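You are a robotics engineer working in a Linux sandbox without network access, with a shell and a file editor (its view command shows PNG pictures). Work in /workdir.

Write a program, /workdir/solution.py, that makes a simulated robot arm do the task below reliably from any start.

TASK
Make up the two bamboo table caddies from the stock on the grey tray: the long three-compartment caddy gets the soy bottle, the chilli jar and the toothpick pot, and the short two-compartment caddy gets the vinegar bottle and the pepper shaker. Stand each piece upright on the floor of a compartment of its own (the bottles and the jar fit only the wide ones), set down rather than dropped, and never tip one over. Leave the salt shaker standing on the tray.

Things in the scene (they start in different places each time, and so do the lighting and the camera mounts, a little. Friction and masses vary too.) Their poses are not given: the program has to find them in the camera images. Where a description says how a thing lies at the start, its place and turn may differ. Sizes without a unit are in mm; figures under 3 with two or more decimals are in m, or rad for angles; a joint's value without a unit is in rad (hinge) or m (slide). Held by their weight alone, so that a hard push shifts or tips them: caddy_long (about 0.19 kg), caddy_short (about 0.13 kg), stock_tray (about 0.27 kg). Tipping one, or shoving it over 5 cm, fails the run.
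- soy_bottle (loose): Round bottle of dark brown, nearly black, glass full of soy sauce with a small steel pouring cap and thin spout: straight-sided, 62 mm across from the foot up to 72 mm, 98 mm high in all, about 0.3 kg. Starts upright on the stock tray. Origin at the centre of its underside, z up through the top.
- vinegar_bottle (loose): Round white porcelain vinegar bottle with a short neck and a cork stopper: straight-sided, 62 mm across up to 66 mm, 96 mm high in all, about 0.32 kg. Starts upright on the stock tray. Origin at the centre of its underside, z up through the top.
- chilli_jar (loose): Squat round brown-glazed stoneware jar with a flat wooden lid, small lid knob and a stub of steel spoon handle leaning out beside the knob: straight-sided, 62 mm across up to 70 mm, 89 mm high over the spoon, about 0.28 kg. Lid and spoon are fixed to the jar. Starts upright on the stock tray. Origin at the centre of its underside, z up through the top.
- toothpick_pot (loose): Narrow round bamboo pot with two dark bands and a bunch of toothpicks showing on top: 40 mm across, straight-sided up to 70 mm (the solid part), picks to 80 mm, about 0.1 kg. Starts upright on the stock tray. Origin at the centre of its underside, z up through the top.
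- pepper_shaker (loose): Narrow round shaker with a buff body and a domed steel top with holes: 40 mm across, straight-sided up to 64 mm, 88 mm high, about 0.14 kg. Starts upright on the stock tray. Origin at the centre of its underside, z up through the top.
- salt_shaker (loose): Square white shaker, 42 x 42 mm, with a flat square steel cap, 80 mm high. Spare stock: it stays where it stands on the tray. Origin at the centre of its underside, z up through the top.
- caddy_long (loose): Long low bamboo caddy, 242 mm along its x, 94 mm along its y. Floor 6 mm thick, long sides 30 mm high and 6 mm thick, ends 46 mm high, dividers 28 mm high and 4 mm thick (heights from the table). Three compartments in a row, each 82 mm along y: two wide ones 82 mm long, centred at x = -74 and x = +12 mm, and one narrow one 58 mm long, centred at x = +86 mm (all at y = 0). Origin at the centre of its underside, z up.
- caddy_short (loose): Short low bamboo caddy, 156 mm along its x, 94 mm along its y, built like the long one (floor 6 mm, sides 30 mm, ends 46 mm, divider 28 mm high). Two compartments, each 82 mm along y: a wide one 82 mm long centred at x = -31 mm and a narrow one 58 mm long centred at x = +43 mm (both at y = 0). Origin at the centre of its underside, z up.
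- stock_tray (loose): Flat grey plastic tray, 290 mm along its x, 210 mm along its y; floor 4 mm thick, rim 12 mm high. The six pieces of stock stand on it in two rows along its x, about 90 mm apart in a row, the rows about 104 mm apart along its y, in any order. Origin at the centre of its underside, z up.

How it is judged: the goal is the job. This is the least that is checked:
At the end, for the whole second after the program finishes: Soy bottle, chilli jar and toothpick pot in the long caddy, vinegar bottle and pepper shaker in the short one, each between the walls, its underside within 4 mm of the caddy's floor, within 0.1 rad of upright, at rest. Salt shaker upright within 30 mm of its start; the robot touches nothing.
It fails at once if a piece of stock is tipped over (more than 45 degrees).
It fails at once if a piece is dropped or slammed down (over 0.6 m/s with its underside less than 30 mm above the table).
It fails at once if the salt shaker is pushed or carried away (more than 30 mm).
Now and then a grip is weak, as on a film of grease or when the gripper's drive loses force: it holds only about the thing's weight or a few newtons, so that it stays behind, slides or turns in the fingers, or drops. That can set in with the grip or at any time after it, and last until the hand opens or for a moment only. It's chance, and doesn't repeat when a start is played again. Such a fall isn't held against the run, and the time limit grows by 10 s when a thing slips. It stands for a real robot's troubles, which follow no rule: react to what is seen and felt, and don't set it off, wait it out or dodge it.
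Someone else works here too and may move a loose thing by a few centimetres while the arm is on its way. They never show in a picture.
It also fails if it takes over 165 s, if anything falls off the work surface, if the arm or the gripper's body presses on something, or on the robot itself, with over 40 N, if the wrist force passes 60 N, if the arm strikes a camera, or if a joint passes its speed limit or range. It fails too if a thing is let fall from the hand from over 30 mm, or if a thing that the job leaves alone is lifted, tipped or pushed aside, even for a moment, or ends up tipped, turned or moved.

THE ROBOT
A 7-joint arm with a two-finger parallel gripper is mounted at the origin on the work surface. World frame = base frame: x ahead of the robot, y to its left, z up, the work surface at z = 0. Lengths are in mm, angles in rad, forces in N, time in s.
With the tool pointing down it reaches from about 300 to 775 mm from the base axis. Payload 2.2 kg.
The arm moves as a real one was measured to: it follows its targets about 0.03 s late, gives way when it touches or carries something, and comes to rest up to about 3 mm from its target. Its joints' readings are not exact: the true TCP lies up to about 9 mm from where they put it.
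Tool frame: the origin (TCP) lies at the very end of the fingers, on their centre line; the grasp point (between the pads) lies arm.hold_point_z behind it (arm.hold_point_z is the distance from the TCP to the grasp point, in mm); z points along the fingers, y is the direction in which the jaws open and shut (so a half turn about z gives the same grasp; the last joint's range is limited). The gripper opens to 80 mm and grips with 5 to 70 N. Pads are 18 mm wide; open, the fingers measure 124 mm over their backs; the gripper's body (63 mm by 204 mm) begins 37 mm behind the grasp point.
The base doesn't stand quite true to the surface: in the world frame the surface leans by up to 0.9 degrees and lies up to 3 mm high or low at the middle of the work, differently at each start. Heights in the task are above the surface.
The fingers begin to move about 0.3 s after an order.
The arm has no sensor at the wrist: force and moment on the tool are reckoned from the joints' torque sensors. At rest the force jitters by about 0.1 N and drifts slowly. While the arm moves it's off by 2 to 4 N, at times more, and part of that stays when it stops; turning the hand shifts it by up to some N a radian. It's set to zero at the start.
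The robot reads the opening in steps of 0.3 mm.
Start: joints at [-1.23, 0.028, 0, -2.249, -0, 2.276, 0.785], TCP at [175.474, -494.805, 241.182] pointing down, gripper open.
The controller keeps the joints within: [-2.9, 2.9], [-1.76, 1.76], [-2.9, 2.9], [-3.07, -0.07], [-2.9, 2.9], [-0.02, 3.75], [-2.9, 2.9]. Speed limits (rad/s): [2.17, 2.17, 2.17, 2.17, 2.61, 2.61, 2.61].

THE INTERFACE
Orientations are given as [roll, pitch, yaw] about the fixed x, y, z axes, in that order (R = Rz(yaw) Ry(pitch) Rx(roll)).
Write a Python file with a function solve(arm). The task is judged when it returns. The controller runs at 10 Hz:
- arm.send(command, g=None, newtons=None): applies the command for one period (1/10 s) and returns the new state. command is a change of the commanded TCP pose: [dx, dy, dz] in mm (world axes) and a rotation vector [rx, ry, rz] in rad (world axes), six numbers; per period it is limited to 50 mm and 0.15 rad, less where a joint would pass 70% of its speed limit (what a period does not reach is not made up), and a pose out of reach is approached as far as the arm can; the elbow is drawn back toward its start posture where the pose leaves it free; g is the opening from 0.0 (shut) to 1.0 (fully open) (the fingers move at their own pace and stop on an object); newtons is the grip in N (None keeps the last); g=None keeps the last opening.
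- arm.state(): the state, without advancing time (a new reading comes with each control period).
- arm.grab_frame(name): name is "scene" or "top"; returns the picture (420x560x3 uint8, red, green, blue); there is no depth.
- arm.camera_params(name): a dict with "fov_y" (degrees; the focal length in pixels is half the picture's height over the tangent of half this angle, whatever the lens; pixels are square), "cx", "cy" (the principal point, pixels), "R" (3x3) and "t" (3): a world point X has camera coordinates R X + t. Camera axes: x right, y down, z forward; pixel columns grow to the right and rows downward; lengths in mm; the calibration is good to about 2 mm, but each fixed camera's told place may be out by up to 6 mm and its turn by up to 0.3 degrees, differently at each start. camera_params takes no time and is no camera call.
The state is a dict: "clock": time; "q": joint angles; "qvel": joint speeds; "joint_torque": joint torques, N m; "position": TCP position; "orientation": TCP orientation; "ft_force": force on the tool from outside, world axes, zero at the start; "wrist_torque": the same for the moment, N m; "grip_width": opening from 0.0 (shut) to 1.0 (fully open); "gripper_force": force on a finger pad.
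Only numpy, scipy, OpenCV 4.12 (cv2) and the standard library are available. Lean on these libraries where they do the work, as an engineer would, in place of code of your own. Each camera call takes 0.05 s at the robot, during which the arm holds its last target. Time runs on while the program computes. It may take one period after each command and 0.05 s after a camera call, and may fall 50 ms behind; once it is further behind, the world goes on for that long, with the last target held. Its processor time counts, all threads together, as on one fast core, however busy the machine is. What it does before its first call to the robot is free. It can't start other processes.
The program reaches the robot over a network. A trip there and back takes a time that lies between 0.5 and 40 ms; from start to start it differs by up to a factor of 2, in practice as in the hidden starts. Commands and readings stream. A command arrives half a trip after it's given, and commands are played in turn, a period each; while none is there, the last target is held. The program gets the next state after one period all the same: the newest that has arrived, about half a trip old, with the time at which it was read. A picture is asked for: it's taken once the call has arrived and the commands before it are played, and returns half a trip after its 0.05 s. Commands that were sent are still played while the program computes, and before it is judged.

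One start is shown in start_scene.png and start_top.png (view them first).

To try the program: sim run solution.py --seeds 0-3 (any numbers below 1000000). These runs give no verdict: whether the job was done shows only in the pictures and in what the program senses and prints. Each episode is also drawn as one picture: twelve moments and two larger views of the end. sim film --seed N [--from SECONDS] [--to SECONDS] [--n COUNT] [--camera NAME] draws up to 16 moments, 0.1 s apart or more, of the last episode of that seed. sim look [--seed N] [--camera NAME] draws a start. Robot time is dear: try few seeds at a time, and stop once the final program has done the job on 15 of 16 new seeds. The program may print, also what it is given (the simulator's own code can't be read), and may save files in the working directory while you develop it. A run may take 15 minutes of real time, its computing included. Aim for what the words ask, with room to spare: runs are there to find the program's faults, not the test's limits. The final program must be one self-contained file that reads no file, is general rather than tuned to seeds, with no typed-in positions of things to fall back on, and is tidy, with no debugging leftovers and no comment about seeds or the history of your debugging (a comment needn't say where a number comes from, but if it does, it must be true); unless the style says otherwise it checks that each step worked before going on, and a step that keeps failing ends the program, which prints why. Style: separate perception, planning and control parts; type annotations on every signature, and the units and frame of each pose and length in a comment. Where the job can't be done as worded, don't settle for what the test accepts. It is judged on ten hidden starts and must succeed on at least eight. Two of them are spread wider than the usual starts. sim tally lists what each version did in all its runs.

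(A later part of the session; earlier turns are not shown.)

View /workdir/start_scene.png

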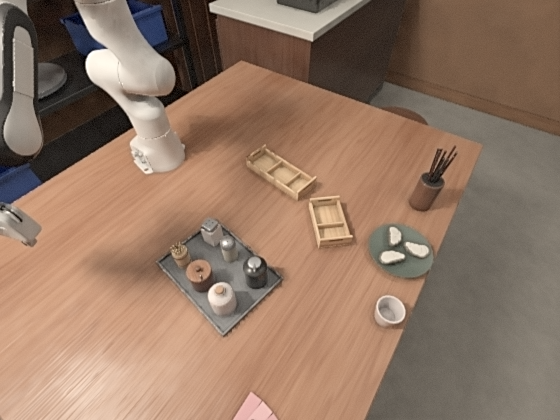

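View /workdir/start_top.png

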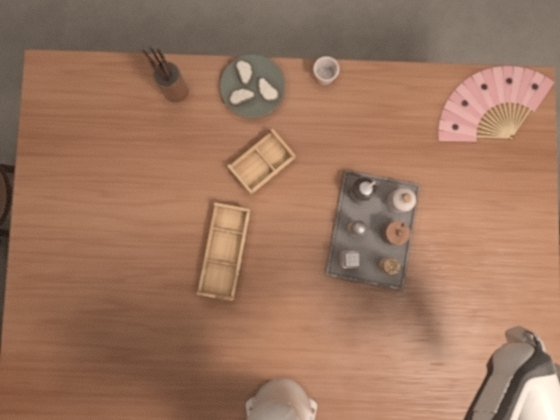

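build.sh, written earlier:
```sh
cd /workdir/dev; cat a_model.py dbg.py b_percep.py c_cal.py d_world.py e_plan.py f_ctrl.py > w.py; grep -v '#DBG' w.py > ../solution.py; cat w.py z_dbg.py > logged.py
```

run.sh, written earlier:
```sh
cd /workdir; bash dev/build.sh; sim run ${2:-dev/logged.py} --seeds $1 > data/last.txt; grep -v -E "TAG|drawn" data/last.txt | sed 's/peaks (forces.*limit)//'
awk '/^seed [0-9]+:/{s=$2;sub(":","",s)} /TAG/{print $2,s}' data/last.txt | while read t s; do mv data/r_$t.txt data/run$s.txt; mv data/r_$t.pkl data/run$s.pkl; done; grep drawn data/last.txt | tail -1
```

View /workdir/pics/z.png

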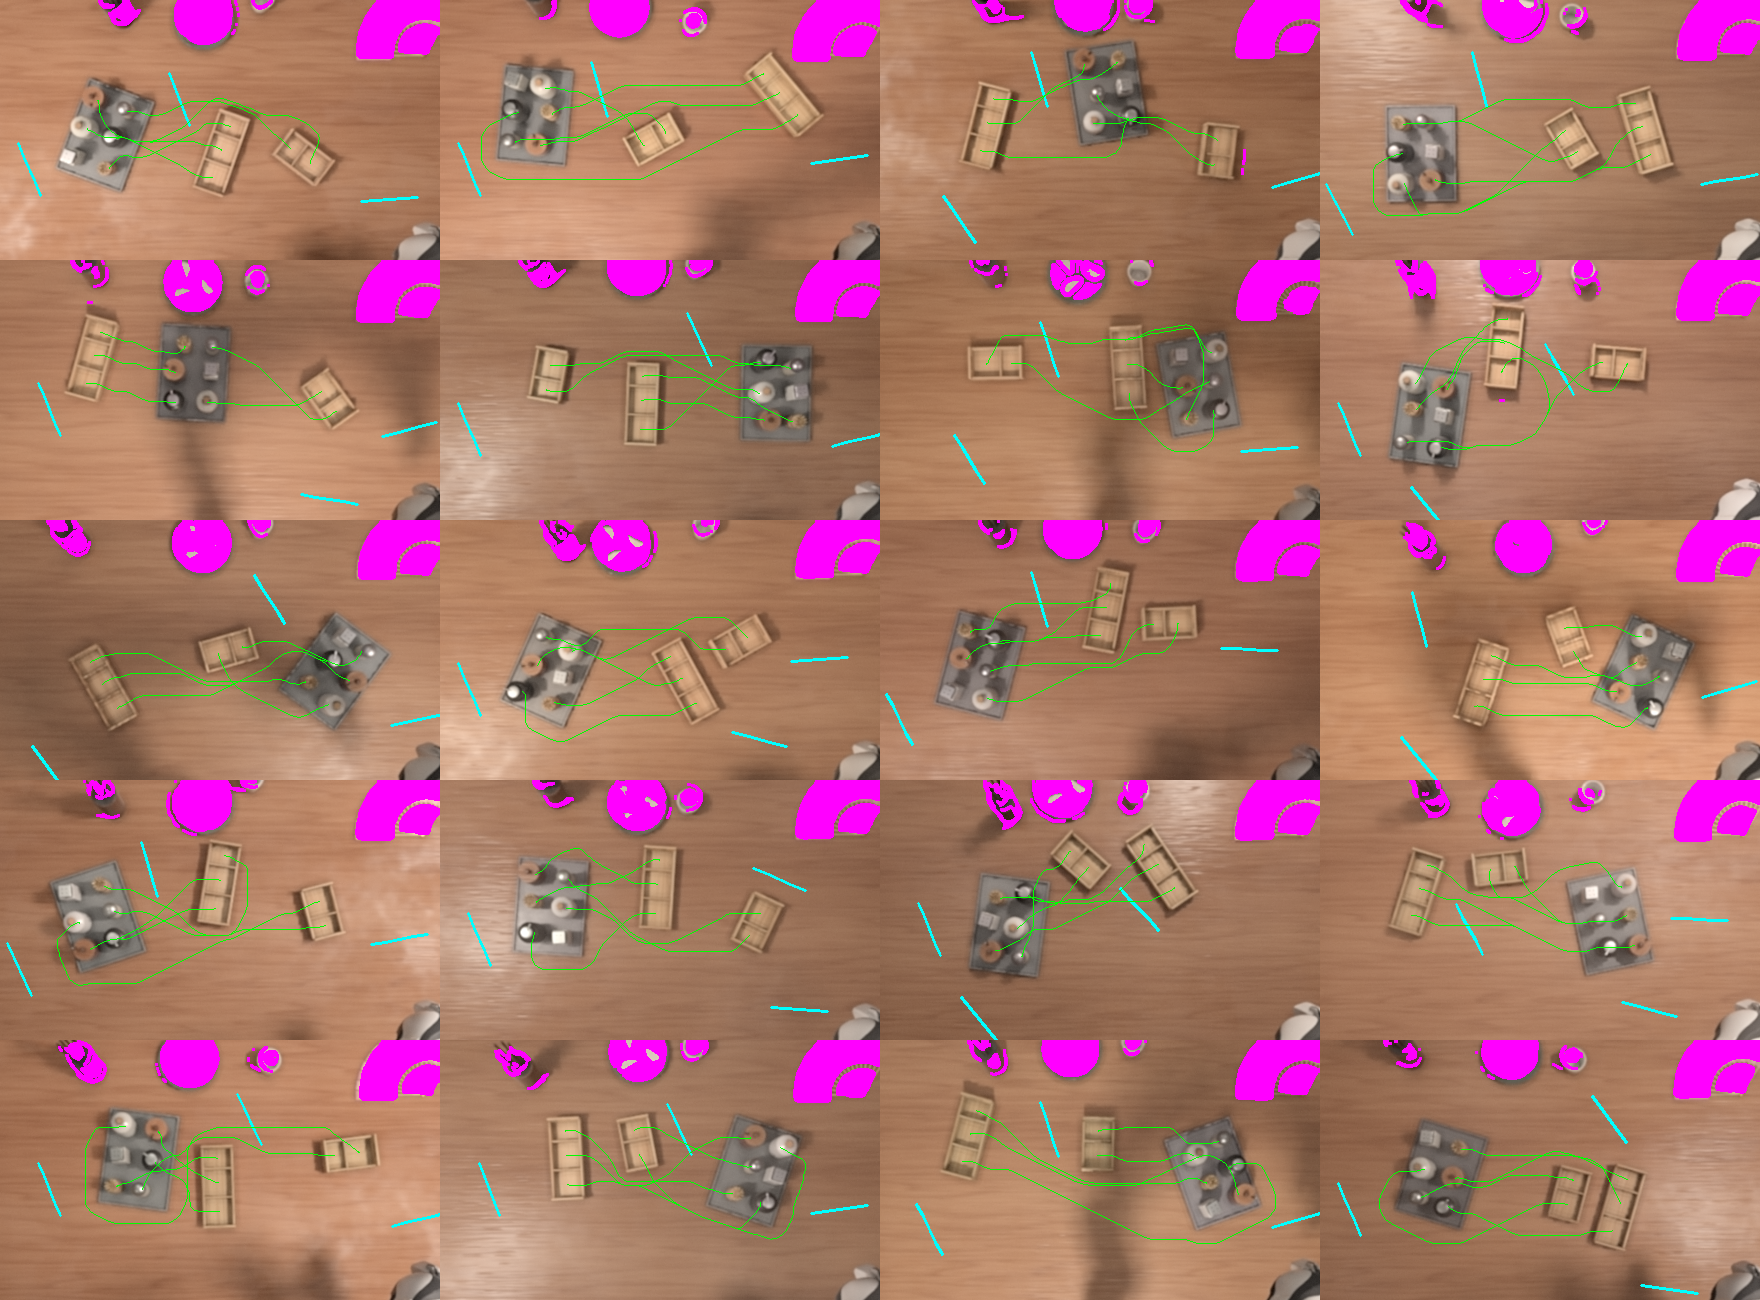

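```bash
cd /workdir; python3 - <<'E'
def sub(f,*pairs):
    s=open(f).read()
    for a,b in pairs:
        assert a in s,a
        s=s.replace(a,b)
    open(f,'w').write(s)
sub('dev/e_plan.py',
("clutter: Array, scene: Camera) -> list[Array]:","clutter: Array, top: Camera, scene: Camera) -> list[Array]:"),
("        if not 350 < length(xy) < 700 or min(length(xy - pose[:2]) for pose in boxes.values()) > 300:\n",
"""        wrist = top.project(at_height(xy, HOVER_HEIGHT + TOOL_LENGTH))
        if (not 340 < length(xy) < 720 or rectangle_distance(wrist - top.centre, PICTURE_SHAPE[::-1]) > -65
                or min(length(xy - pose[:2]) for pose in boxes.values()) > 300):
"""),
("max(0, 75 - on_grid","max(0, 60 - on_grid"),
("return room - 0.3","return room + 2 * min(room - 10, 0) - 0.3"))
sub('dev/b_percep.py',("    return CELL * ndimage.distance_transform_edt(~ndimage.binary_opening(odd, np.ones((3, 3))))","""    blobs, _ = ndimage.label(ndimage.binary_opening(odd, np.ones((3, 3))))
    return CELL * ndimage.distance_transform_edt((blobs == 0) | (np.bincount(blobs.ravel())[blobs] < 120))"""))
sub('dev/f_ctrl.py',("clutter, self.scene):","clutter, *calibration.cameras):"),
("TURN_SPEED = 1.1  # rad/s","JOINT_SPEED = 1.1  # rad/s"),
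("        stations = np.append(0, np.cumsum(length(np.diff(route, axis=0) * (1, 1, 1, speed / TURN_SPEED)) + 1e-6))\n",
"""        turns = np.abs(np.diff([rough_joints(waypoint) for waypoint in route], axis=0)).max(axis=1)
        legs = np.maximum(length(np.diff(route[:, :3], axis=0)), turns * speed / JOINT_SPEED)
        stations = np.append(0, np.cumsum(legs + 1e-6))
"""))
import inspect
open('dev/ed.py','w').write('''def sub(f,*pairs):
    s=open(f).read()
    for a,b in pairs:
        assert a in s,a
        s=s.replace(a,b)
    open(f,'w').write(s)
''')
E
bash dev/build.sh; (cat dev/logged.py; cat <<'E'

def _run(self):
    for x,y in [(620,330),(480,150),(660,0),(420,-80),(560,-200)]:
        xy=np.array([x,y],float);yaw=bearing(xy)+wrap(bearing(self.scene.place[:2]-xy)-bearing(xy),np.pi)
        self.travel(np.array([x,y,135,yaw]));self.hand.wait(3);self.look()
Job.run=_run
E
) > dev/calonly.py; bash dev/run.sh 0-4 dev/calonly.py; cat data/run0.txt
```

```text
seed 0: ran (36.21 s, 1.29 s of it while the program computed)
  : {'wrist_N': 10.61, 'joint_speed': 0.52}
  printed:
    [34.7] Both caddies are made up.
    [34.7] soy(11.9,307.1) chi(15.0,397.7) too(-239.5,298.0) vin(594.0,318.0) pep(454.7,203.7)
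seed 1: ran (35.48 s, 1.37 s of it while the program computed)
  : {'wrist_N': 13.53, 'joint_speed': 0.53}
  printed:
    [34.0] Both caddies are made up.
    [34.0] soy(452.1,641.1) chi(333.5,653.7) too(311.3,566.6) vin(-176.7,293.0) pep(-408.1,196.1)
seed 2: ran (36.73 s, 1.31 s of it while the program computed)
  : {'wrist_N': 11.82, 'joint_speed': 0.53}; upsets: ['caddy_long was moved 19 mm at 15.9 s']
  printed:
    [35.3] Both caddies are made up.
    [35.3] soy(118.2,-406.1) chi(242.1,-239.5) too(197.6,-332.9) vin(-6.0,-375.5) pep(-162.2,-374.6)
seed 3: ran (35.99 s, 1.22 s of it while the program computed)
  : {'wrist_N': 10.6, 'joint_speed': 0.52}; upsets: ['caddy_long was moved 25 mm at 1.3 s']
  printed:
    [34.5] Both caddies are made up.
    [34.5] soy(129.8,711.1) chi(25.6,643.7) too(136.5,684.3) vin(-106.9,-497.9) pep(-301.1,-346.4)
seed 4: ran (34.53 s, 1.04 s of it while the program computed)
  : {'wrist_N': 9.31, 'joint_speed': 0.53}
  printed:
    [33.0] Both caddies are made up.
    [33.0] soy(15.5,-272.8) chi(16.0,-249.6) too(24.4,-257.0) vin(-169.7,-298.1) pep(-362.9,-196.9)
5 run
seed 4 drawn, picture: /workdir/pics/film_26_4.png
tray [498.39 346.06   2.79] [0.39, 0.02, 0.04]
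long [443.    -3.06   5.95] [0.37, 0.46, 0.0, -0.03, 0.14, 0.16]
short [ 430.83 -246.33    0.92] [-0.02, -0.02, 0.47, 0.4, 0.01, 0.01]
tie tray [-11.28   6.22  -0.01] 0.25
tie long [-12.44   3.89  -0.01] 0.45
tie short [-10.11  -0.39   0.01] 0.54
touch [ 600.   -390.    128.     -0.37] 0.0
cap [-1.89 -1.44] 0.39
cap [-1.67  0.44] 0.57
cap [-1.89 -1.  ] 0.38
cap [-2.   -0.22] 0.59
misfits [-0.21  0.28 -0.37 -0.12  0.41 -0.23  0.59  0.   -0.77 -0.01  0.4   0.1   0.66  1.   -0.44  0.81  0.23 -0.5  -0.25 -0.58  0.09] 
 errors [ 0.53 -0.14 -0.23 -0.74 -0.11  0.34  0.81 -0.31  0.05  0.55  0.41 -0.6  -0.12  1.22 -0.09 -0.72  0.05 -0.15 -0.   -0.31  0.29  1.02]
touch [ 300.   -180.    128.     -0.51] 6.1833
cap [-0.44 -0.11] 0.54
pads [ 0.22 -0.22] 0.63
cap [-0.56  0.11] 0.52
cap [ 0.11 -1.67] 0.59
pads [ 0.33 -0.44] 0.62
misfits [-0.2   0.23 -0.42 -0.41  0.26 -0.2   0.66 -0.06 -0.12  0.33 -0.04 -0.41  0.14 -0.2   0.15  1.97 -0.31  0.24 -0.64 -0.24  0.66  0.11  0.77  0.97 -0.45  0.52  0.16 -0.56 -0.49 -0.72  0.06  0.1 ] 
 errors [ 0.51 -0.45  0.07 -0.94 -0.25 -0.06  1.03 -0.24  0.28  0.03  0.44 -1.18 -0.45  1.18 -0.02 -0.87  0.02  0.13 -0.   -0.16  0.01  0.88]
touch [600.   120.   128.    -1.21] 13.3167
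cap [-0.11 -0.67] 0.49
cap [-0.11 -0.22] 0.49
cap [ 0.33 -0.22] 0.47
pads [-0.56  0.89] 0.41
misfits [-0.1  -0.   -0.44 -0.37  0.23 -0.28  0.55 -0.02 -0.07  0.28 -0.11 -0.59  0.04 -0.08  0.42  1.92 -0.51  0.14  0.08  0.61  0.05 -0.15 -0.33  1.27  1.04 -1.08 -0.75 -0.57  0.44 -0.41  0.67  0.85 -0.47
  0.51  0.08 -0.35 -0.54 -0.29 -0.06  0.05  0.27] 
 errors [ 0.33 -0.53  0.09 -1.13 -0.39 -0.51  0.51 -0.24  0.54  0.03  0.15 -1.54 -0.39  1.45 -0.51 -0.87 -0.35 -0.15  0.   -0.74  0.28  1.36]
[('soy', 0.67, 0.25), ('vinegar', 0.51, 0.28), ('chilli', 0.49, 0.15), ('toothpick', 0.57, 0.16), ('pepper', 0.51, 0.32), ('salt', 0.4, 0.35)]
   upd tray [-0.39  0.   -0.  ] 0.43 [0.92 0.67]
   upd long [0. 0. 0.] 0.48 [1. 1.]
   upd short [0. 0. 0.] 0.53 [1. 1.]
   upd soy [0. 0. 0.] 0.67 [1. 1.]
   upd vinegar [ 0.   -0.56  0.  ] 0.52 [1.   0.83]
   upd chilli [0. 0. 0.] 0.49 [1. 1.]
   upd toothpick [0. 0. 0.] 0.57 [1. 1.]
   upd pepper [0. 0. 0.] 0.51 [1. 1.]
   upd salt [-0.28 -0.28  0.  ] 0.42 [1.   0.88]
PRINT Both caddies are made up.
PRINT soy(11.9,307.1) chi(15.0,397.7) too(-239.5,298.0) vin(594.0,318.0) pep(454.7,203.7)
```

```bash
cd /workdir; cat > dev/t6.py <<'E'
from t1 import *
import w
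np.set_printoptions(precision=2,suppress=True,linewidth=200)
R=[]
for s in range(5):
    d=pickle.load(open(f'data/run{s}.pkl','rb'));c=Calibration([Camera(*k) for k in d['told']]);c.touches=d['touches'];c.ties=d['ties'];c.errors=d['errors'];c._adopt(c.errors)
    S=[(q,[View(p,k,c.frames(q)) for p,k in zip(ps,c.cameras)]) for i,(st,ps,_,q) in enumerate(d['shots']) if i not in(0,7)]
    R.append((c,S,d))
Q=[];w.DBG=lambda *a:Q.append(a)
def ev():
    Q.clear()
    for c,S,d in R:
        for q,V in S:
            for v in V: find_cap(v,c.frames(q))
    return np.mean([a[2] for a in Q])
b=ev();print(b)
for st in(1,1,.5,.5):
    for i in(1,2,4,5,6):
        for dl in(-st,st):
            CAP[i]+=dl;e=ev()
            if e>b:b=e
            else:CAP[i]-=dl
print(b,CAP,ev(),np.sort([a[2] for a in Q])[:15])
Q.clear()
for c,S,d in R:
    for q,V in S: c.note_hand(V,q,pads_in_plain_view(c.frames(q)[7,:3,3],d['boxes']['tray'],c.cameras[1]))
print([a[1:] for a in Q if a[0]=='pads'])
M=[list(c.marks) for c,_,_ in R]
def res(x):
    o=[]
    for k,(c,_,_) in enumerate(R):
        c.marks=[(i,q,l,p+(x[:3] if l==5 else np.array([0,0,x[3]])),px) for i,q,l,p,px in M[k]]
        o.append(c._misfits(x[4+22*k:26+22*k]))
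    return np.concatenate(o)
r=optimize.least_squares(res,np.r_[np.zeros(4),np.concatenate([c.errors for c,_,_ in R])]);res(r.x)
print(r.x[:4],np.sqrt(np.diag(np.linalg.inv(r.jac.T@r.jac)))[:4]);print(r.x[4:].reshape(5,22))
for key in((0,5),(1,5),(1,7)):
    E=np.array([c.cameras[i].project(apply(c.frames(q)[l],p))-px for c,_,_ in R for i,q,l,p,px in c.marks if (i,l)==key]);print(key,len(E),E.mean(0),E.std(0),np.abs(E).max(0))
E
OPENBLAS_NUM_THREADS=1 python3 dev/t6.py
```

```text
0.4934939759036145
0.5496385542168675 [88.  33.5 33.  70.  -8.  -1.  -1.   0. ] 0.5496385542168675 [0.42 0.44 0.47 0.49 0.49 0.51 0.51 0.51 0.52 0.52 0.52 0.52 0.52 0.52 0.52]
[(array([0.11, 0.22]), 0.64), (array([ 0.22, -0.11]), 0.63), (array([-0.44,  0.56]), 0.41), (array([-0.67,  1.11]), 0.43), (array([0.  , 0.11]), 0.46), (array([0.  , 0.89]), 0.45), (array([0.44, 0.22]), 1.01), (array([0.44, 0.11]), 1.06), (array([-0.33,  0.56]), 0.7), (array([-0.33,  0.33]), 0.69), (array([-0.33, -0.33]), 0.62), (array([-0.22, -0.22]), 0.59), (array([-0.33,  0.22]), 0.88), (array([-0.22,  0.67]), 0.68), (array([-0.33,  1.  ]), 0.69), (array([-0.78,  1.67]), 0.83), (array([0.22, 0.  ]), 0.8), (array([ 0.11, -0.22]), 0.8), (array([-0.56,  0.78]), 0.62), (array([-0.44,  0.56]), 0.86), (array([0., 0.]), 1.02), (array([ 0.  , -0.22]), 0.97), (array([0.44, 0.33]), 0.86), (array([-0.33,  0.33]), 0.8), (array([-0.11,  0.11]), 0.86), (array([0.  , 0.11]), 0.83), (array([-0.44,  1.11]), 0.82), (array([-0.44,  0.  ]), 1.05), (array([-0.33,  1.33]), 1.01), (array([0.78, 0.67]), 0.38), (array([0.89, 0.56]), 0.39), (array([0.33, 0.67]), 0.53), (array([0.  , 0.11]), 0.58), (array([-0.56, -0.22]), 0.72), (array([-1.  ,  0.56]), 0.95), (array([-0.67,  0.78]), 0.6)]
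[ 0.2   3.04 -0.43  0.25] [0.43 0.66 0.37 0.74]
[[ 0.46 -0.2   0.07 -1.16 -0.61 -0.26  1.18 -0.15  0.59 -0.05  0.44 -0.98 -0.67  2.05 -0.42 -1.09 -0.33  0.39  0.   -0.8  -0.03  0.81]
 [-1.17 -1.57  0.1   0.14 -0.88  0.87  0.62  0.68 -0.27 -0.08  0.64  1.35 -0.39  1.62  0.57 -1.16 -0.05 -0.   -0.    0.13 -1.17  0.12]
 [ 0.68 -0.29  0.04 -1.02 -0.03 -0.27  1.2  -0.16  0.26  0.03 -0.23  1.05  0.05  1.78 -0.31 -0.54 -0.41 -0.16  0.   -1.01  0.49  0.02]
 [-0.39  0.5   0.05 -0.58  0.35 -0.36 -0.    0.15  0.    0.27 -0.28  1.03 -0.3   1.75  0.2  -0.93 -0.59 -0.33 -0.   -0.43  1.74 -0.74]
 [-0.76 -0.15  1.32  0.36 -0.02  1.29  1.07 -0.69 -0.54  0.22 -0.04 -0.38 -0.67  1.87  0.51 -0.84  0.09  0.31 -0.    0.24 -1.1   1.12]]
(0, 5) 55 [-0.01  0.01] [0.12 0.1 ] [0.4  0.32]
(1, 5) 28 [0.01 0.02] [0.28 0.22] [0.68 0.5 ]
(1, 7) 34 [0.01 0.01] [0.18 0.38] [0.41 0.99]
```

```bash
cd /workdir; PYTHONPATH=dev python3 - <<'E'
from ed import sub
sub('dev/c_cal.py',("CAP[3] + CAP[4] * np.cos(angles) + CAP[5] * np.cos(2 * angles) + CAP[6] * np.cos(3 * angles)","73 - 8 * np.cos(angles) - np.cos(2 * angles) - np.cos(3 * angles)"),
("[CAP[0] + CAP[1] * np.cos(angles), height, CAP[7] + CAP[2] * np.sin(angles)]","[LINKS[6][0] + 33.5 * np.cos(angles), height, 33 * np.sin(angles)]"),
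("CAP = np.array([88, 35, 34, 70, -6, -2, -1, 0.])\n\n\n",""),("quality > 0.25","quality > 0.35"),("[0.004] * 7","[0.003, 0.007, 0.003, 0.005, 0.003, 0.003, 0.003]\n                     "))
E
time bash dev/run.sh 2-3; tail -n +38 data/run2.txt
```

```text
seed 2: ran (101.02 s, 3.82 s of it while the program computed)
  : {'wrist_N': 13.29, 'joint_speed': 0.47}; upsets: ['caddy_long was moved 19 mm at 15.8 s']
  printed:
    [83.1] Moving the toothpick: the stock has been moved; looking again.
    [86.7] Moving the toothpick: the stock has been moved; looking again.
    [90.3] Moving the toothpick: the stock has been moved; looking again.
    [94.0] Moving the toothpick: the stock has been moved; looking again.
    [97.6] Moving the toothpick: the stock has been moved; looking again.
    [99.4] Stopped: the toothpick is not in its compartment after 5 tries.
    [99.4] soy(0.9,2.4) chi(0.2,-3.2) too(176.7,-327.6) vin(0.7,-2.1) pep(0.4,-3.0)
seed 3: ran (103.17 s, 2.28 s of it while the program computed)
  : {'wrist_N': 11.42, 'joint_speed': 0.52}; upsets: ['caddy_long was moved 25 mm at 1.3 s']
  printed:
    [101.5] Both caddies are made up.
    [101.5] soy(1.2,0.5) chi(1.6,0.8) too(0.3,1.7) vin(-0.6,0.1) pep(-0.4,-2.8)
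2 run
seed 3 drawn, picture: /workdir/pics/film_28_3.png
   upd salt [0. 0. 0.] 0.54 [1. 1.]
pick soy Grasp(waypoint=array([540.89, -85.54,  62.  ,  -0.64]), opening=80.0, merit=np.float64(18.378264406320596)) lookout [0. 0. 0. 0.] 22.5667
   upd tray [0.39 0.39 0.  ] 0.43 [0.51 0.71]
   upd long [16.72 -8.94  0.  ] 0.49 [1. 1.]
   upd short [-0.39 -1.17  0.  ] 0.46 [1. 1.]
   upd soy [-0.83  0.83  0.  ] 0.6 [0.   0.87]
   upd vinegar [ 3.89 -5.28  0.  ] 0.29 [0.   0.34]
   upd chilli [0.28 0.   0.  ] 0.52 [1. 1.]
   upd toothpick [0. 0. 0.] 0.65 [0.93 1.  ]
   upd pepper [-0.28  0.56  0.  ] 0.5 [0.39 0.87]
   upd salt [-0.83  1.11  0.  ] 0.51 [0. 1.]
closed 60.9 45.000518560409546 [ 0.17 -0.95 -0.42]
carry soy 530 gap 28.5 115.0
check caddy 33.5083
   upd long [ 0.    0.78 -0.01] 0.5 [0.48 0.84]
check caddy 34.9667
   upd long [ 0.    0.39 -0.01] 0.41 [0.71 0.88]
lowered -0.1774128006697424 [-0.21 -0.33  0.09] 37.825
pick vinegar Grasp(waypoint=array([526.86,  18.05,  59.  ,  -0.93]), opening=80.0, merit=np.float64(21.936933313634885)) lookout [0. 0. 0. 0.] 39.025
   upd tray [0.39 0.   0.  ] 0.43 [0.62 0.84]
   upd long [ 0.   -0.78  0.01] 0.48 [0.97 0.62]
   upd short [ 0.   -0.39  0.01] 0.53 [1. 1.]
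   upd vinegar [-1.94  4.44  0.  ] 0.45 [0.   0.99]
   upd chilli [0. 0. 0.] 0.54 [0.88 1.  ]
   upd toothpick [0. 0. 0.] 0.65 [1. 1.]
   upd pepper [-0.83  1.11  0.  ] 0.54 [0.   0.87]
   upd salt [-0.83  1.11  0.  ] 0.52 [0.66 1.  ]
   upd soy [-0.83  0.28  0.  ] 0.46 [1.   0.53]
closed 60.6 45.00020387276891 [ 1.18 -0.25 -0.74]
carry vinegar 383 gap 29.5 115.0
check caddy 46.5333
   upd short [-0.39  1.17 -0.01] 0.53 [0.1  0.93]
check caddy 47.9917
   upd short [-0.39  1.56 -0.02] 0.41 [0.   0.41]
lowered -0.4377774506718026 [-0.97  0.75  0.12] 50.75
pick chilli Grasp(waypoint=array([702.77,  46.54,  57.  ,  -0.73]), opening=80.0, merit=np.float64(21.213935342936196)) lookout [0. 0. 0. 0.] 51.95
   upd tray [0.39 0.   0.01] 0.44 [0.39 0.83]
   upd long [ 0.39 -1.17  0.  ] 0.44 [0.97 0.  ]
   upd short [ 0.    1.17 -0.01] 0.48 [0.97 0.75]
   upd chilli [0. 0. 0.] 0.52 [0.   0.88]
   upd toothpick [ 1.11 -0.28  0.  ] 0.53 [0.18 1.  ]
   upd pepper [-0.83  1.94  0.  ] 0.54 [0.   0.75]
   upd salt [-0.56  0.28  0.  ] 0.53 [0.52 1.  ]
   upd soy [0.56 0.28 0.  ] 0.42 [1. 0.]
   upd vinegar [-0.56  3.06  0.  ] 0.7 [1. 1.]
closed 60.9 44.99991059303284 [ 0.47 -0.02 -0.47]
carry chilli 343 gap 24.7 115.0
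check caddy 59.625
   upd long [-1.56 -0.39  0.03] 0.48 [0.1  0.25]
check caddy 61.1833
   upd long [-0.78  0.78  0.01] 0.32 [0.32 0.65]
   upd soy [2.5  8.61 0.  ] 0.11 [0.   0.46]
lowered -0.13213003145563107 [-0.41 -0.53  0.11] 64.3333
survey {'soy'} 65.6333
   upd tray [0. 0. 0.] 0.45 [1. 1.]
   upd long [-0.39  0.39  0.01] 0.44 [0.87 0.57]
   upd short [0.39 0.39 0.  ] 0.48 [0.97 0.77]
   upd toothpick [-0.28  0.28  0.  ] 0.62 [1. 1.]
   upd pepper [0. 0. 0.] 0.5 [1.   0.87]
   upd salt [-0.28  0.28  0.  ] 0.53 [1. 1.]
   upd soy [ 0.   -0.56  0.  ] 0.35 [0.97 1.  ]
   upd vinegar [0.28 0.56 0.  ] 0.66 [1. 1.]
   upd chilli [0.   1.11 0.  ] 0.35 [1. 1.]
pick pepper Grasp(waypoint=array([608.29,   6.88,  54.  ,  -0.87]), opening=66, merit=np.float64(21.652250009816463)) lookout [0. 0. 0. 0.] 66.7333
   upd tray [ 0.39  0.   -0.  ] 0.43 [0.39 0.85]
   upd long [ 0.   -0.39  0.  ] 0.48 [0.94 0.21]
   upd short [-0.39 -1.17  0.  ] 0.45 [0.97 0.77]
   upd toothpick [0.   0.28 0.  ] 0.6 [0. 1.]
   upd pepper [-1.11  1.94  0.  ] 0.56 [0.   0.84]
   upd salt [-1.39  0.83  0.  ] 0.37 [0. 1.]
   upd soy [-0.56  0.56  0.  ] 0.44 [1. 0.]
   upd vinegar [-0.56 -0.28  0.  ] 0.65 [1. 1.]
   upd chilli [-1.67 -4.44  0.  ] 0.44 [1.  0.1]
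closed 39.4 44.99942652415484 [ 1.26 -0.07 -0.59]
carry pepper 432 gap 22.0 115.0
check caddy 75.5667
   upd short [ 1.17  0.78 -0.01] 0.47 [0.   0.65]
   upd vinegar [0.83 0.83 0.  ] 0.64 [0. 1.]
check caddy 76.925
   upd short [0.78 1.17 0.01] 0.47 [0.33 0.58]
   upd vinegar [0.56 0.28 0.  ] 0.62 [0.73 1.  ]
lowered -0.480537582780002 [0.04 0.71 0.07] 79.6917
pick toothpick Grasp(waypoint=array([707.64, -52.05,  57.  ,  -0.39]), opening=66, merit=np.float64(20.313562060411556)) lookout [0. 0. 0. 0.] 81.0917
   upd tray [0. 0. 0.] 0.42 [0.02 0.78]
   upd long [ 0.   -0.39 -0.01] 0.44 [0.97 0.  ]
   upd short [0.   0.78 0.01] 0.47 [0.98 0.68]
   upd toothpick [ 1.11 -1.11  0.  ] 0.53 [0.   0.68]
   upd salt [ 43.33 -19.44   0.  ] 0.32 [0.   0.39]
   upd soy [-0.28 -0.56  0.  ] 0.46 [1. 0.]
   upd vinegar [-0.28  0.    0.  ] 0.66 [1. 1.]
   upd chilli [0.56 0.   0.  ] 0.44 [1. 0.]
   upd pepper [-0.83  2.78  0.  ] 0.46 [1.   0.82]
PRINT Moving the toothpick: the stock has been moved; looking again.
survey {'salt', 'toothpick'} 83.0917
   upd tray [ 0.39 -0.39  0.  ] 0.43 [0.53 0.99]
   upd long [-0.39  1.17  0.  ] 0.51 [0.43 0.25]
   upd short [ 0.   -0.39  0.  ] 0.53 [0.97 0.68]
   upd toothpick [0.   0.28 0.  ] 0.63 [0.92 1.  ]
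   upd salt [-43.06  18.61   0.  ] 0.38 [1. 1.]
   upd soy [1.67 0.83 0.  ] 0.36 [0.78 0.28]
   upd vinegar [ 0.   -0.28  0.  ] 0.67 [1. 1.]
   upd pepper [0. 0. 0.] 0.46 [1.   0.82]
pick toothpick Grasp(waypoint=array([707.64, -51.78,  57.  ,  -0.39]), opening=66, merit=np.float64(20.31752979854273)) lookout [0. 0. 0. 0.] 84.925
   upd tray [0. 0. 0.] 0.42 [0.   0.78]
   upd long [0.39 0.   0.  ] 0.43 [0.96 0.  ]
   upd short [0.   0.39 0.  ] 0.48 [0.97 0.67]
   upd toothpick [ 1.11 -1.39  0.  ] 0.53 [0.   0.66]
   upd salt [ 44.17 -19.72   0.  ] 0.33 [0.   0.34]
   upd soy [-1.39 -0.56  0.  ] 0.43 [1. 0.]
   upd vinegar [0.   0.28 0.  ] 0.66 [1. 1.]
   upd chilli [ 0.   -0.28  0.  ] 0.45 [1. 0.]
   upd pepper [0.28 0.56 0.  ] 0.46 [1.   0.82]
PRINT Moving the toothpick: the stock has been moved; looking again.
survey {'salt', 'toothpick'} 86.725
   upd tray [ 0.39 -0.39  0.  ] 0.43 [0.54 0.98]
   upd long [-0.78  0.78  0.  ] 0.5 [0.4  0.27]
   upd short [ 0.   -0.39  0.  ] 0.53 [0.97 0.68]
   upd toothpick [0. 0. 0.] 0.63 [0.93 0.99]
   upd salt [-44.17  20.28   0.  ] 0.37 [1. 1.]
   upd soy [ 1.94 -0.56  0.  ] 0.36 [0.75 0.29]
   upd vinegar [ 0.   -0.28  0.  ] 0.67 [1. 1.]
   upd pepper [-0.28 -0.28  0.  ] 0.46 [1.   0.82]
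pick toothpick Grasp(waypoint=array([707.64, -51.78,  57.  ,  -0.39]), opening=66, merit=np.float64(20.317120308525467)) lookout [0. 0. 0. 0.] 88.5667
   upd tray [0. 0. 0.] 0.42 [0.   0.78]
   upd long [0. 0. 0.] 0.43 [0.96 0.  ]
   upd short [0.   0.39 0.  ] 0.48 [0.97 0.67]
   upd toothpick [ 1.11 -1.39  0.  ] 0.54 [0.   0.66]
   upd salt [ 43.61 -20.28   0.  ] 0.33 [0.   0.33]
   upd soy [-1.94  0.56  0.  ] 0.45 [1. 0.]
   upd vinegar [0.   0.28 0.  ] 0.66 [1. 1.]
   upd chilli [-0.83  0.83  0.  ] 0.44 [1. 0.]
   upd pepper [0.28 0.   0.  ] 0.46 [1.   0.82]
PRINT Moving the toothpick: the stock has been moved; looking again.
survey {'salt', 'toothpick'} 90.35
   upd tray [ 0.39 -0.39  0.  ] 0.43 [0.54 0.98]
   upd long [-0.78  0.78  0.  ] 0.49 [0.38 0.27]
   upd short [ 0.   -0.39  0.  ] 0.53 [0.97 0.68]
   upd toothpick [0. 0. 0.] 0.62 [0.96 1.  ]
   upd salt [-43.33  20.     0.  ] 0.38 [1. 1.]
   upd soy [ 1.67 -0.83  0.  ] 0.37 [0.74 0.29]
   upd vinegar [ 0.   -0.28  0.  ] 0.67 [1. 1.]
   upd pepper [0. 0. 0.] 0.46 [1.   0.82]
pick toothpick Grasp(waypoint=array([707.64, -51.78,  57.  ,  -0.39]), opening=66, merit=np.float64(20.317120308525467)) lookout [0. 0. 0. 0.] 92.1833
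   upd tray [0. 0. 0.] 0.42 [0.   0.78]
   upd long [0. 0. 0.] 0.43 [0.96 0.  ]
   upd short [0.   0.39 0.  ] 0.48 [0.97 0.67]
   upd toothpick [ 0.83 -0.83  0.  ] 0.54 [0.   0.66]
   upd salt [ 43.33 -20.     0.  ] 0.34 [0.   0.32]
   upd soy [-1.39  0.56  0.  ] 0.44 [1. 0.]
   upd vinegar [0.   0.28 0.  ] 0.67 [1. 1.]
   upd chilli [ 0.28 -0.28  0.  ] 0.44 [1. 0.]
   upd pepper [0. 0. 0.] 0.46 [1.   0.82]
PRINT Moving the toothpick: the stock has been moved; looking again.
survey {'salt', 'toothpick'} 93.975
   upd tray [ 0.39 -0.78  0.  ] 0.43 [0.54 0.98]
   upd long [-0.78  0.78  0.  ] 0.49 [0.38 0.27]
   upd short [ 0.   -0.39  0.  ] 0.53 [0.97 0.68]
   upd toothpick [0. 0. 0.] 0.62 [0.96 1.  ]
   upd salt [-43.61  19.72   0.  ] 0.38 [1. 1.]
   upd soy [ 1.94 -0.28  0.  ] 0.37 [0.74 0.29]
   upd vinegar [ 0.   -0.28  0.  ] 0.68 [1. 1.]
   upd pepper [-0.28  0.    0.  ] 0.46 [1.   0.82]
pick toothpick Grasp(waypoint=array([707.64, -51.78,  57.  ,  -0.39]), opening=66, merit=np.float64(20.317120308525467)) lookout [0. 0. 0. 0.] 95.8
   upd tray [0.39 0.   0.  ] 0.42 [0.   0.78]
   upd long [0. 0. 0.] 0.43 [0.96 0.  ]
   upd short [0.   0.39 0.  ] 0.48 [0.97 0.67]
   upd toothpick [ 0.83 -0.83  0.  ] 0.54 [0.   0.66]
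   upd salt [ 43.61 -19.72   0.  ] 0.33 [0.   0.34]
   upd soy [-2.22  0.56  0.  ] 0.43 [1. 0.]
   upd vinegar [0.28 0.28 0.  ] 0.66 [1. 1.]
   upd chilli [ 0.56 -0.56  0.  ] 0.44 [1. 0.]
   upd pepper [0.   0.28 0.  ] 0.45 [1.   0.83]
PRINT Moving the toothpick: the stock has been moved; looking again.
survey {'salt', 'toothpick'} 97.5833
   upd tray [ 0.39 -0.78  0.  ] 0.43 [0.54 0.98]
   upd long [-0.78  0.78  0.  ] 0.49 [0.37 0.27]
   upd short [ 0.   -0.39  0.  ] 0.53 [0.97 0.67]
   upd toothpick [0. 0. 0.] 0.63 [0.96 1.  ]
   upd salt [-43.89  20.     0.  ] 0.38 [1. 1.]
   upd soy [ 1.94 -0.83  0.  ] 0.37 [0.74 0.29]
   upd vinegar [-0.28 -0.56  0.  ] 0.67 [1. 1.]
   upd pepper [ 0.56 -0.56  0.  ] 0.46 [1.   0.82]
PRINT Stopped: the toothpick is not in its compartment after 5 tries.
PRINT soy(0.9,2.4) chi(0.2,-3.2) too(176.7,-327.6) vin(0.7,-2.1) pep(0.4,-3.0)

real	1m8.720s
user	0m0.048s
sys	0m0.031s
```

View /workdir/pics/film_28_3.png

```bash
cd /workdir; cat > dev/show.py <<'E'
from t1 import *
# seed, box, shot indices
s=sys.argv[1];d=pickle.load(open(f'data/run{s}.pkl','rb'));c=Calibration([Camera(*k) for k in d['told']]);c._adopt(d['errors']);T=[[],[]]
ts=np.array([x[0]['clock'] for x in d['shots']])
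for a in sys.argv[2:]:
    box,t=a.split('@');st,ps,_,q=d['shots'][np.abs(ts-float(t)).argmin()]
    for j,(p,cam) in enumerate(zip(ps,c.cameras)):
        v=View(p,cam,c.frames(q));k=3.5;u=cam.project(at_height(d['boxes'][box][:2] if box!='hand' else st['position'][:2],40));M=np.array([[k,0,220-k*u[0]],[0,k,220-k*u[1]]])
        im=cv2.warpAffine(p,M,(440,440),flags=cv2.INTER_CUBIC);m=cv2.warpAffine(v.clear,M,(440,440));im[(m>.35)&(m<.65)]=(255,0,0)
        for n,P in d['pieces'].items():
            for x in piece_contour(cam,piece_parts(n,P,6))[0]: cv2.circle(im,tuple(np.rint(220+k*(x-u)).astype(int)),0,(0,255,0),-1)
        for n,P in d['boxes'].items():
            for x in cam.project(to_table(P,wall_tops(BOXES[n])[0])): cv2.circle(im,tuple(np.rint(220+k*(x-u)).astype(int)),1,(0,0,255),-1)
        T[j].append(im)
cv2.imwrite('pics/z.png',np.vstack([np.hstack(t) for t in T])[...,::-1])
E
python3 dev/show.py 2 long@61.2 long@66.7 tray@83 short@83; grep -E "closed|lowered|survey" data/run3.txt; awk '/upd/' data/run3.txt | grep -E "\] 0\.[0-3][0-9]? \["
```

View /workdir/pics/z.png

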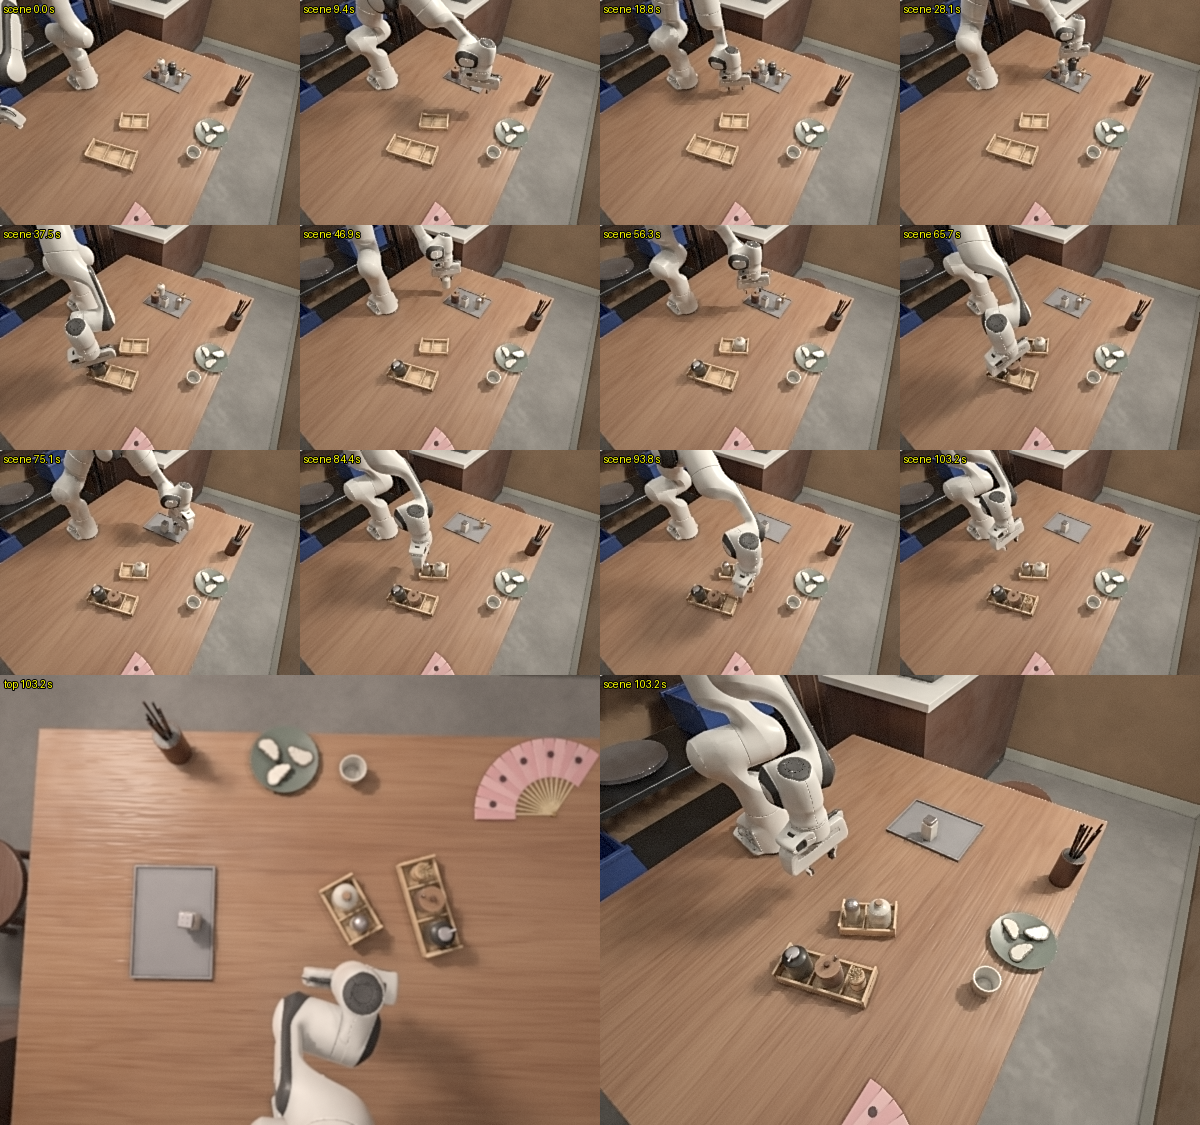

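```text
closed 60.9 45.000638365745544 [ 0.18 -0.14  0.02]
lowered 0.2299555745543671 [-0.58 -0.02  0.07] 38.3917
closed 60.6 44.9984578974545 [ 0.16 -0.04  0.33]
lowered 0.46807315974908903 [-0.6  -0.1   0.08] 53.625
closed 60.9 45.00179350376129 [ 0.58  0.7  -0.84]
lowered -0.5347152625447649 [-0.77  0.6   0.06] 68.6417
closed 39.4 44.999821269884706 [0.29 0.13 0.32]
lowered 0.3622676831309164 [-0.58  0.7   0.04] 82.7417
closed 39.1 44.99894142150879 [0.47 0.07 0.35]
lowered 0.5617127897727343 [-0.13  0.39  0.11] 98.2583
survey {'short', 'toothpick', 'vinegar', 'pepper', 'long', 'chilli', 'soy'} 99.6583
   upd vinegar [-4.44  5.83  0.  ] 0.36 [0.   0.65]
   upd short [0.39 0.   0.01] 0.38 [0.  0.8]
   upd salt [-0.56 -2.5   0.  ] 0.35 [0. 1.]
   upd toothpick [ 0.28 -0.56  0.  ] 0.33 [0. 1.]
   upd salt [-1.11  0.56  0.  ] 0.29 [0.53 1.  ]
   upd soy [ 1.11 -1.67  0.  ] 0.35 [0.   0.44]
```

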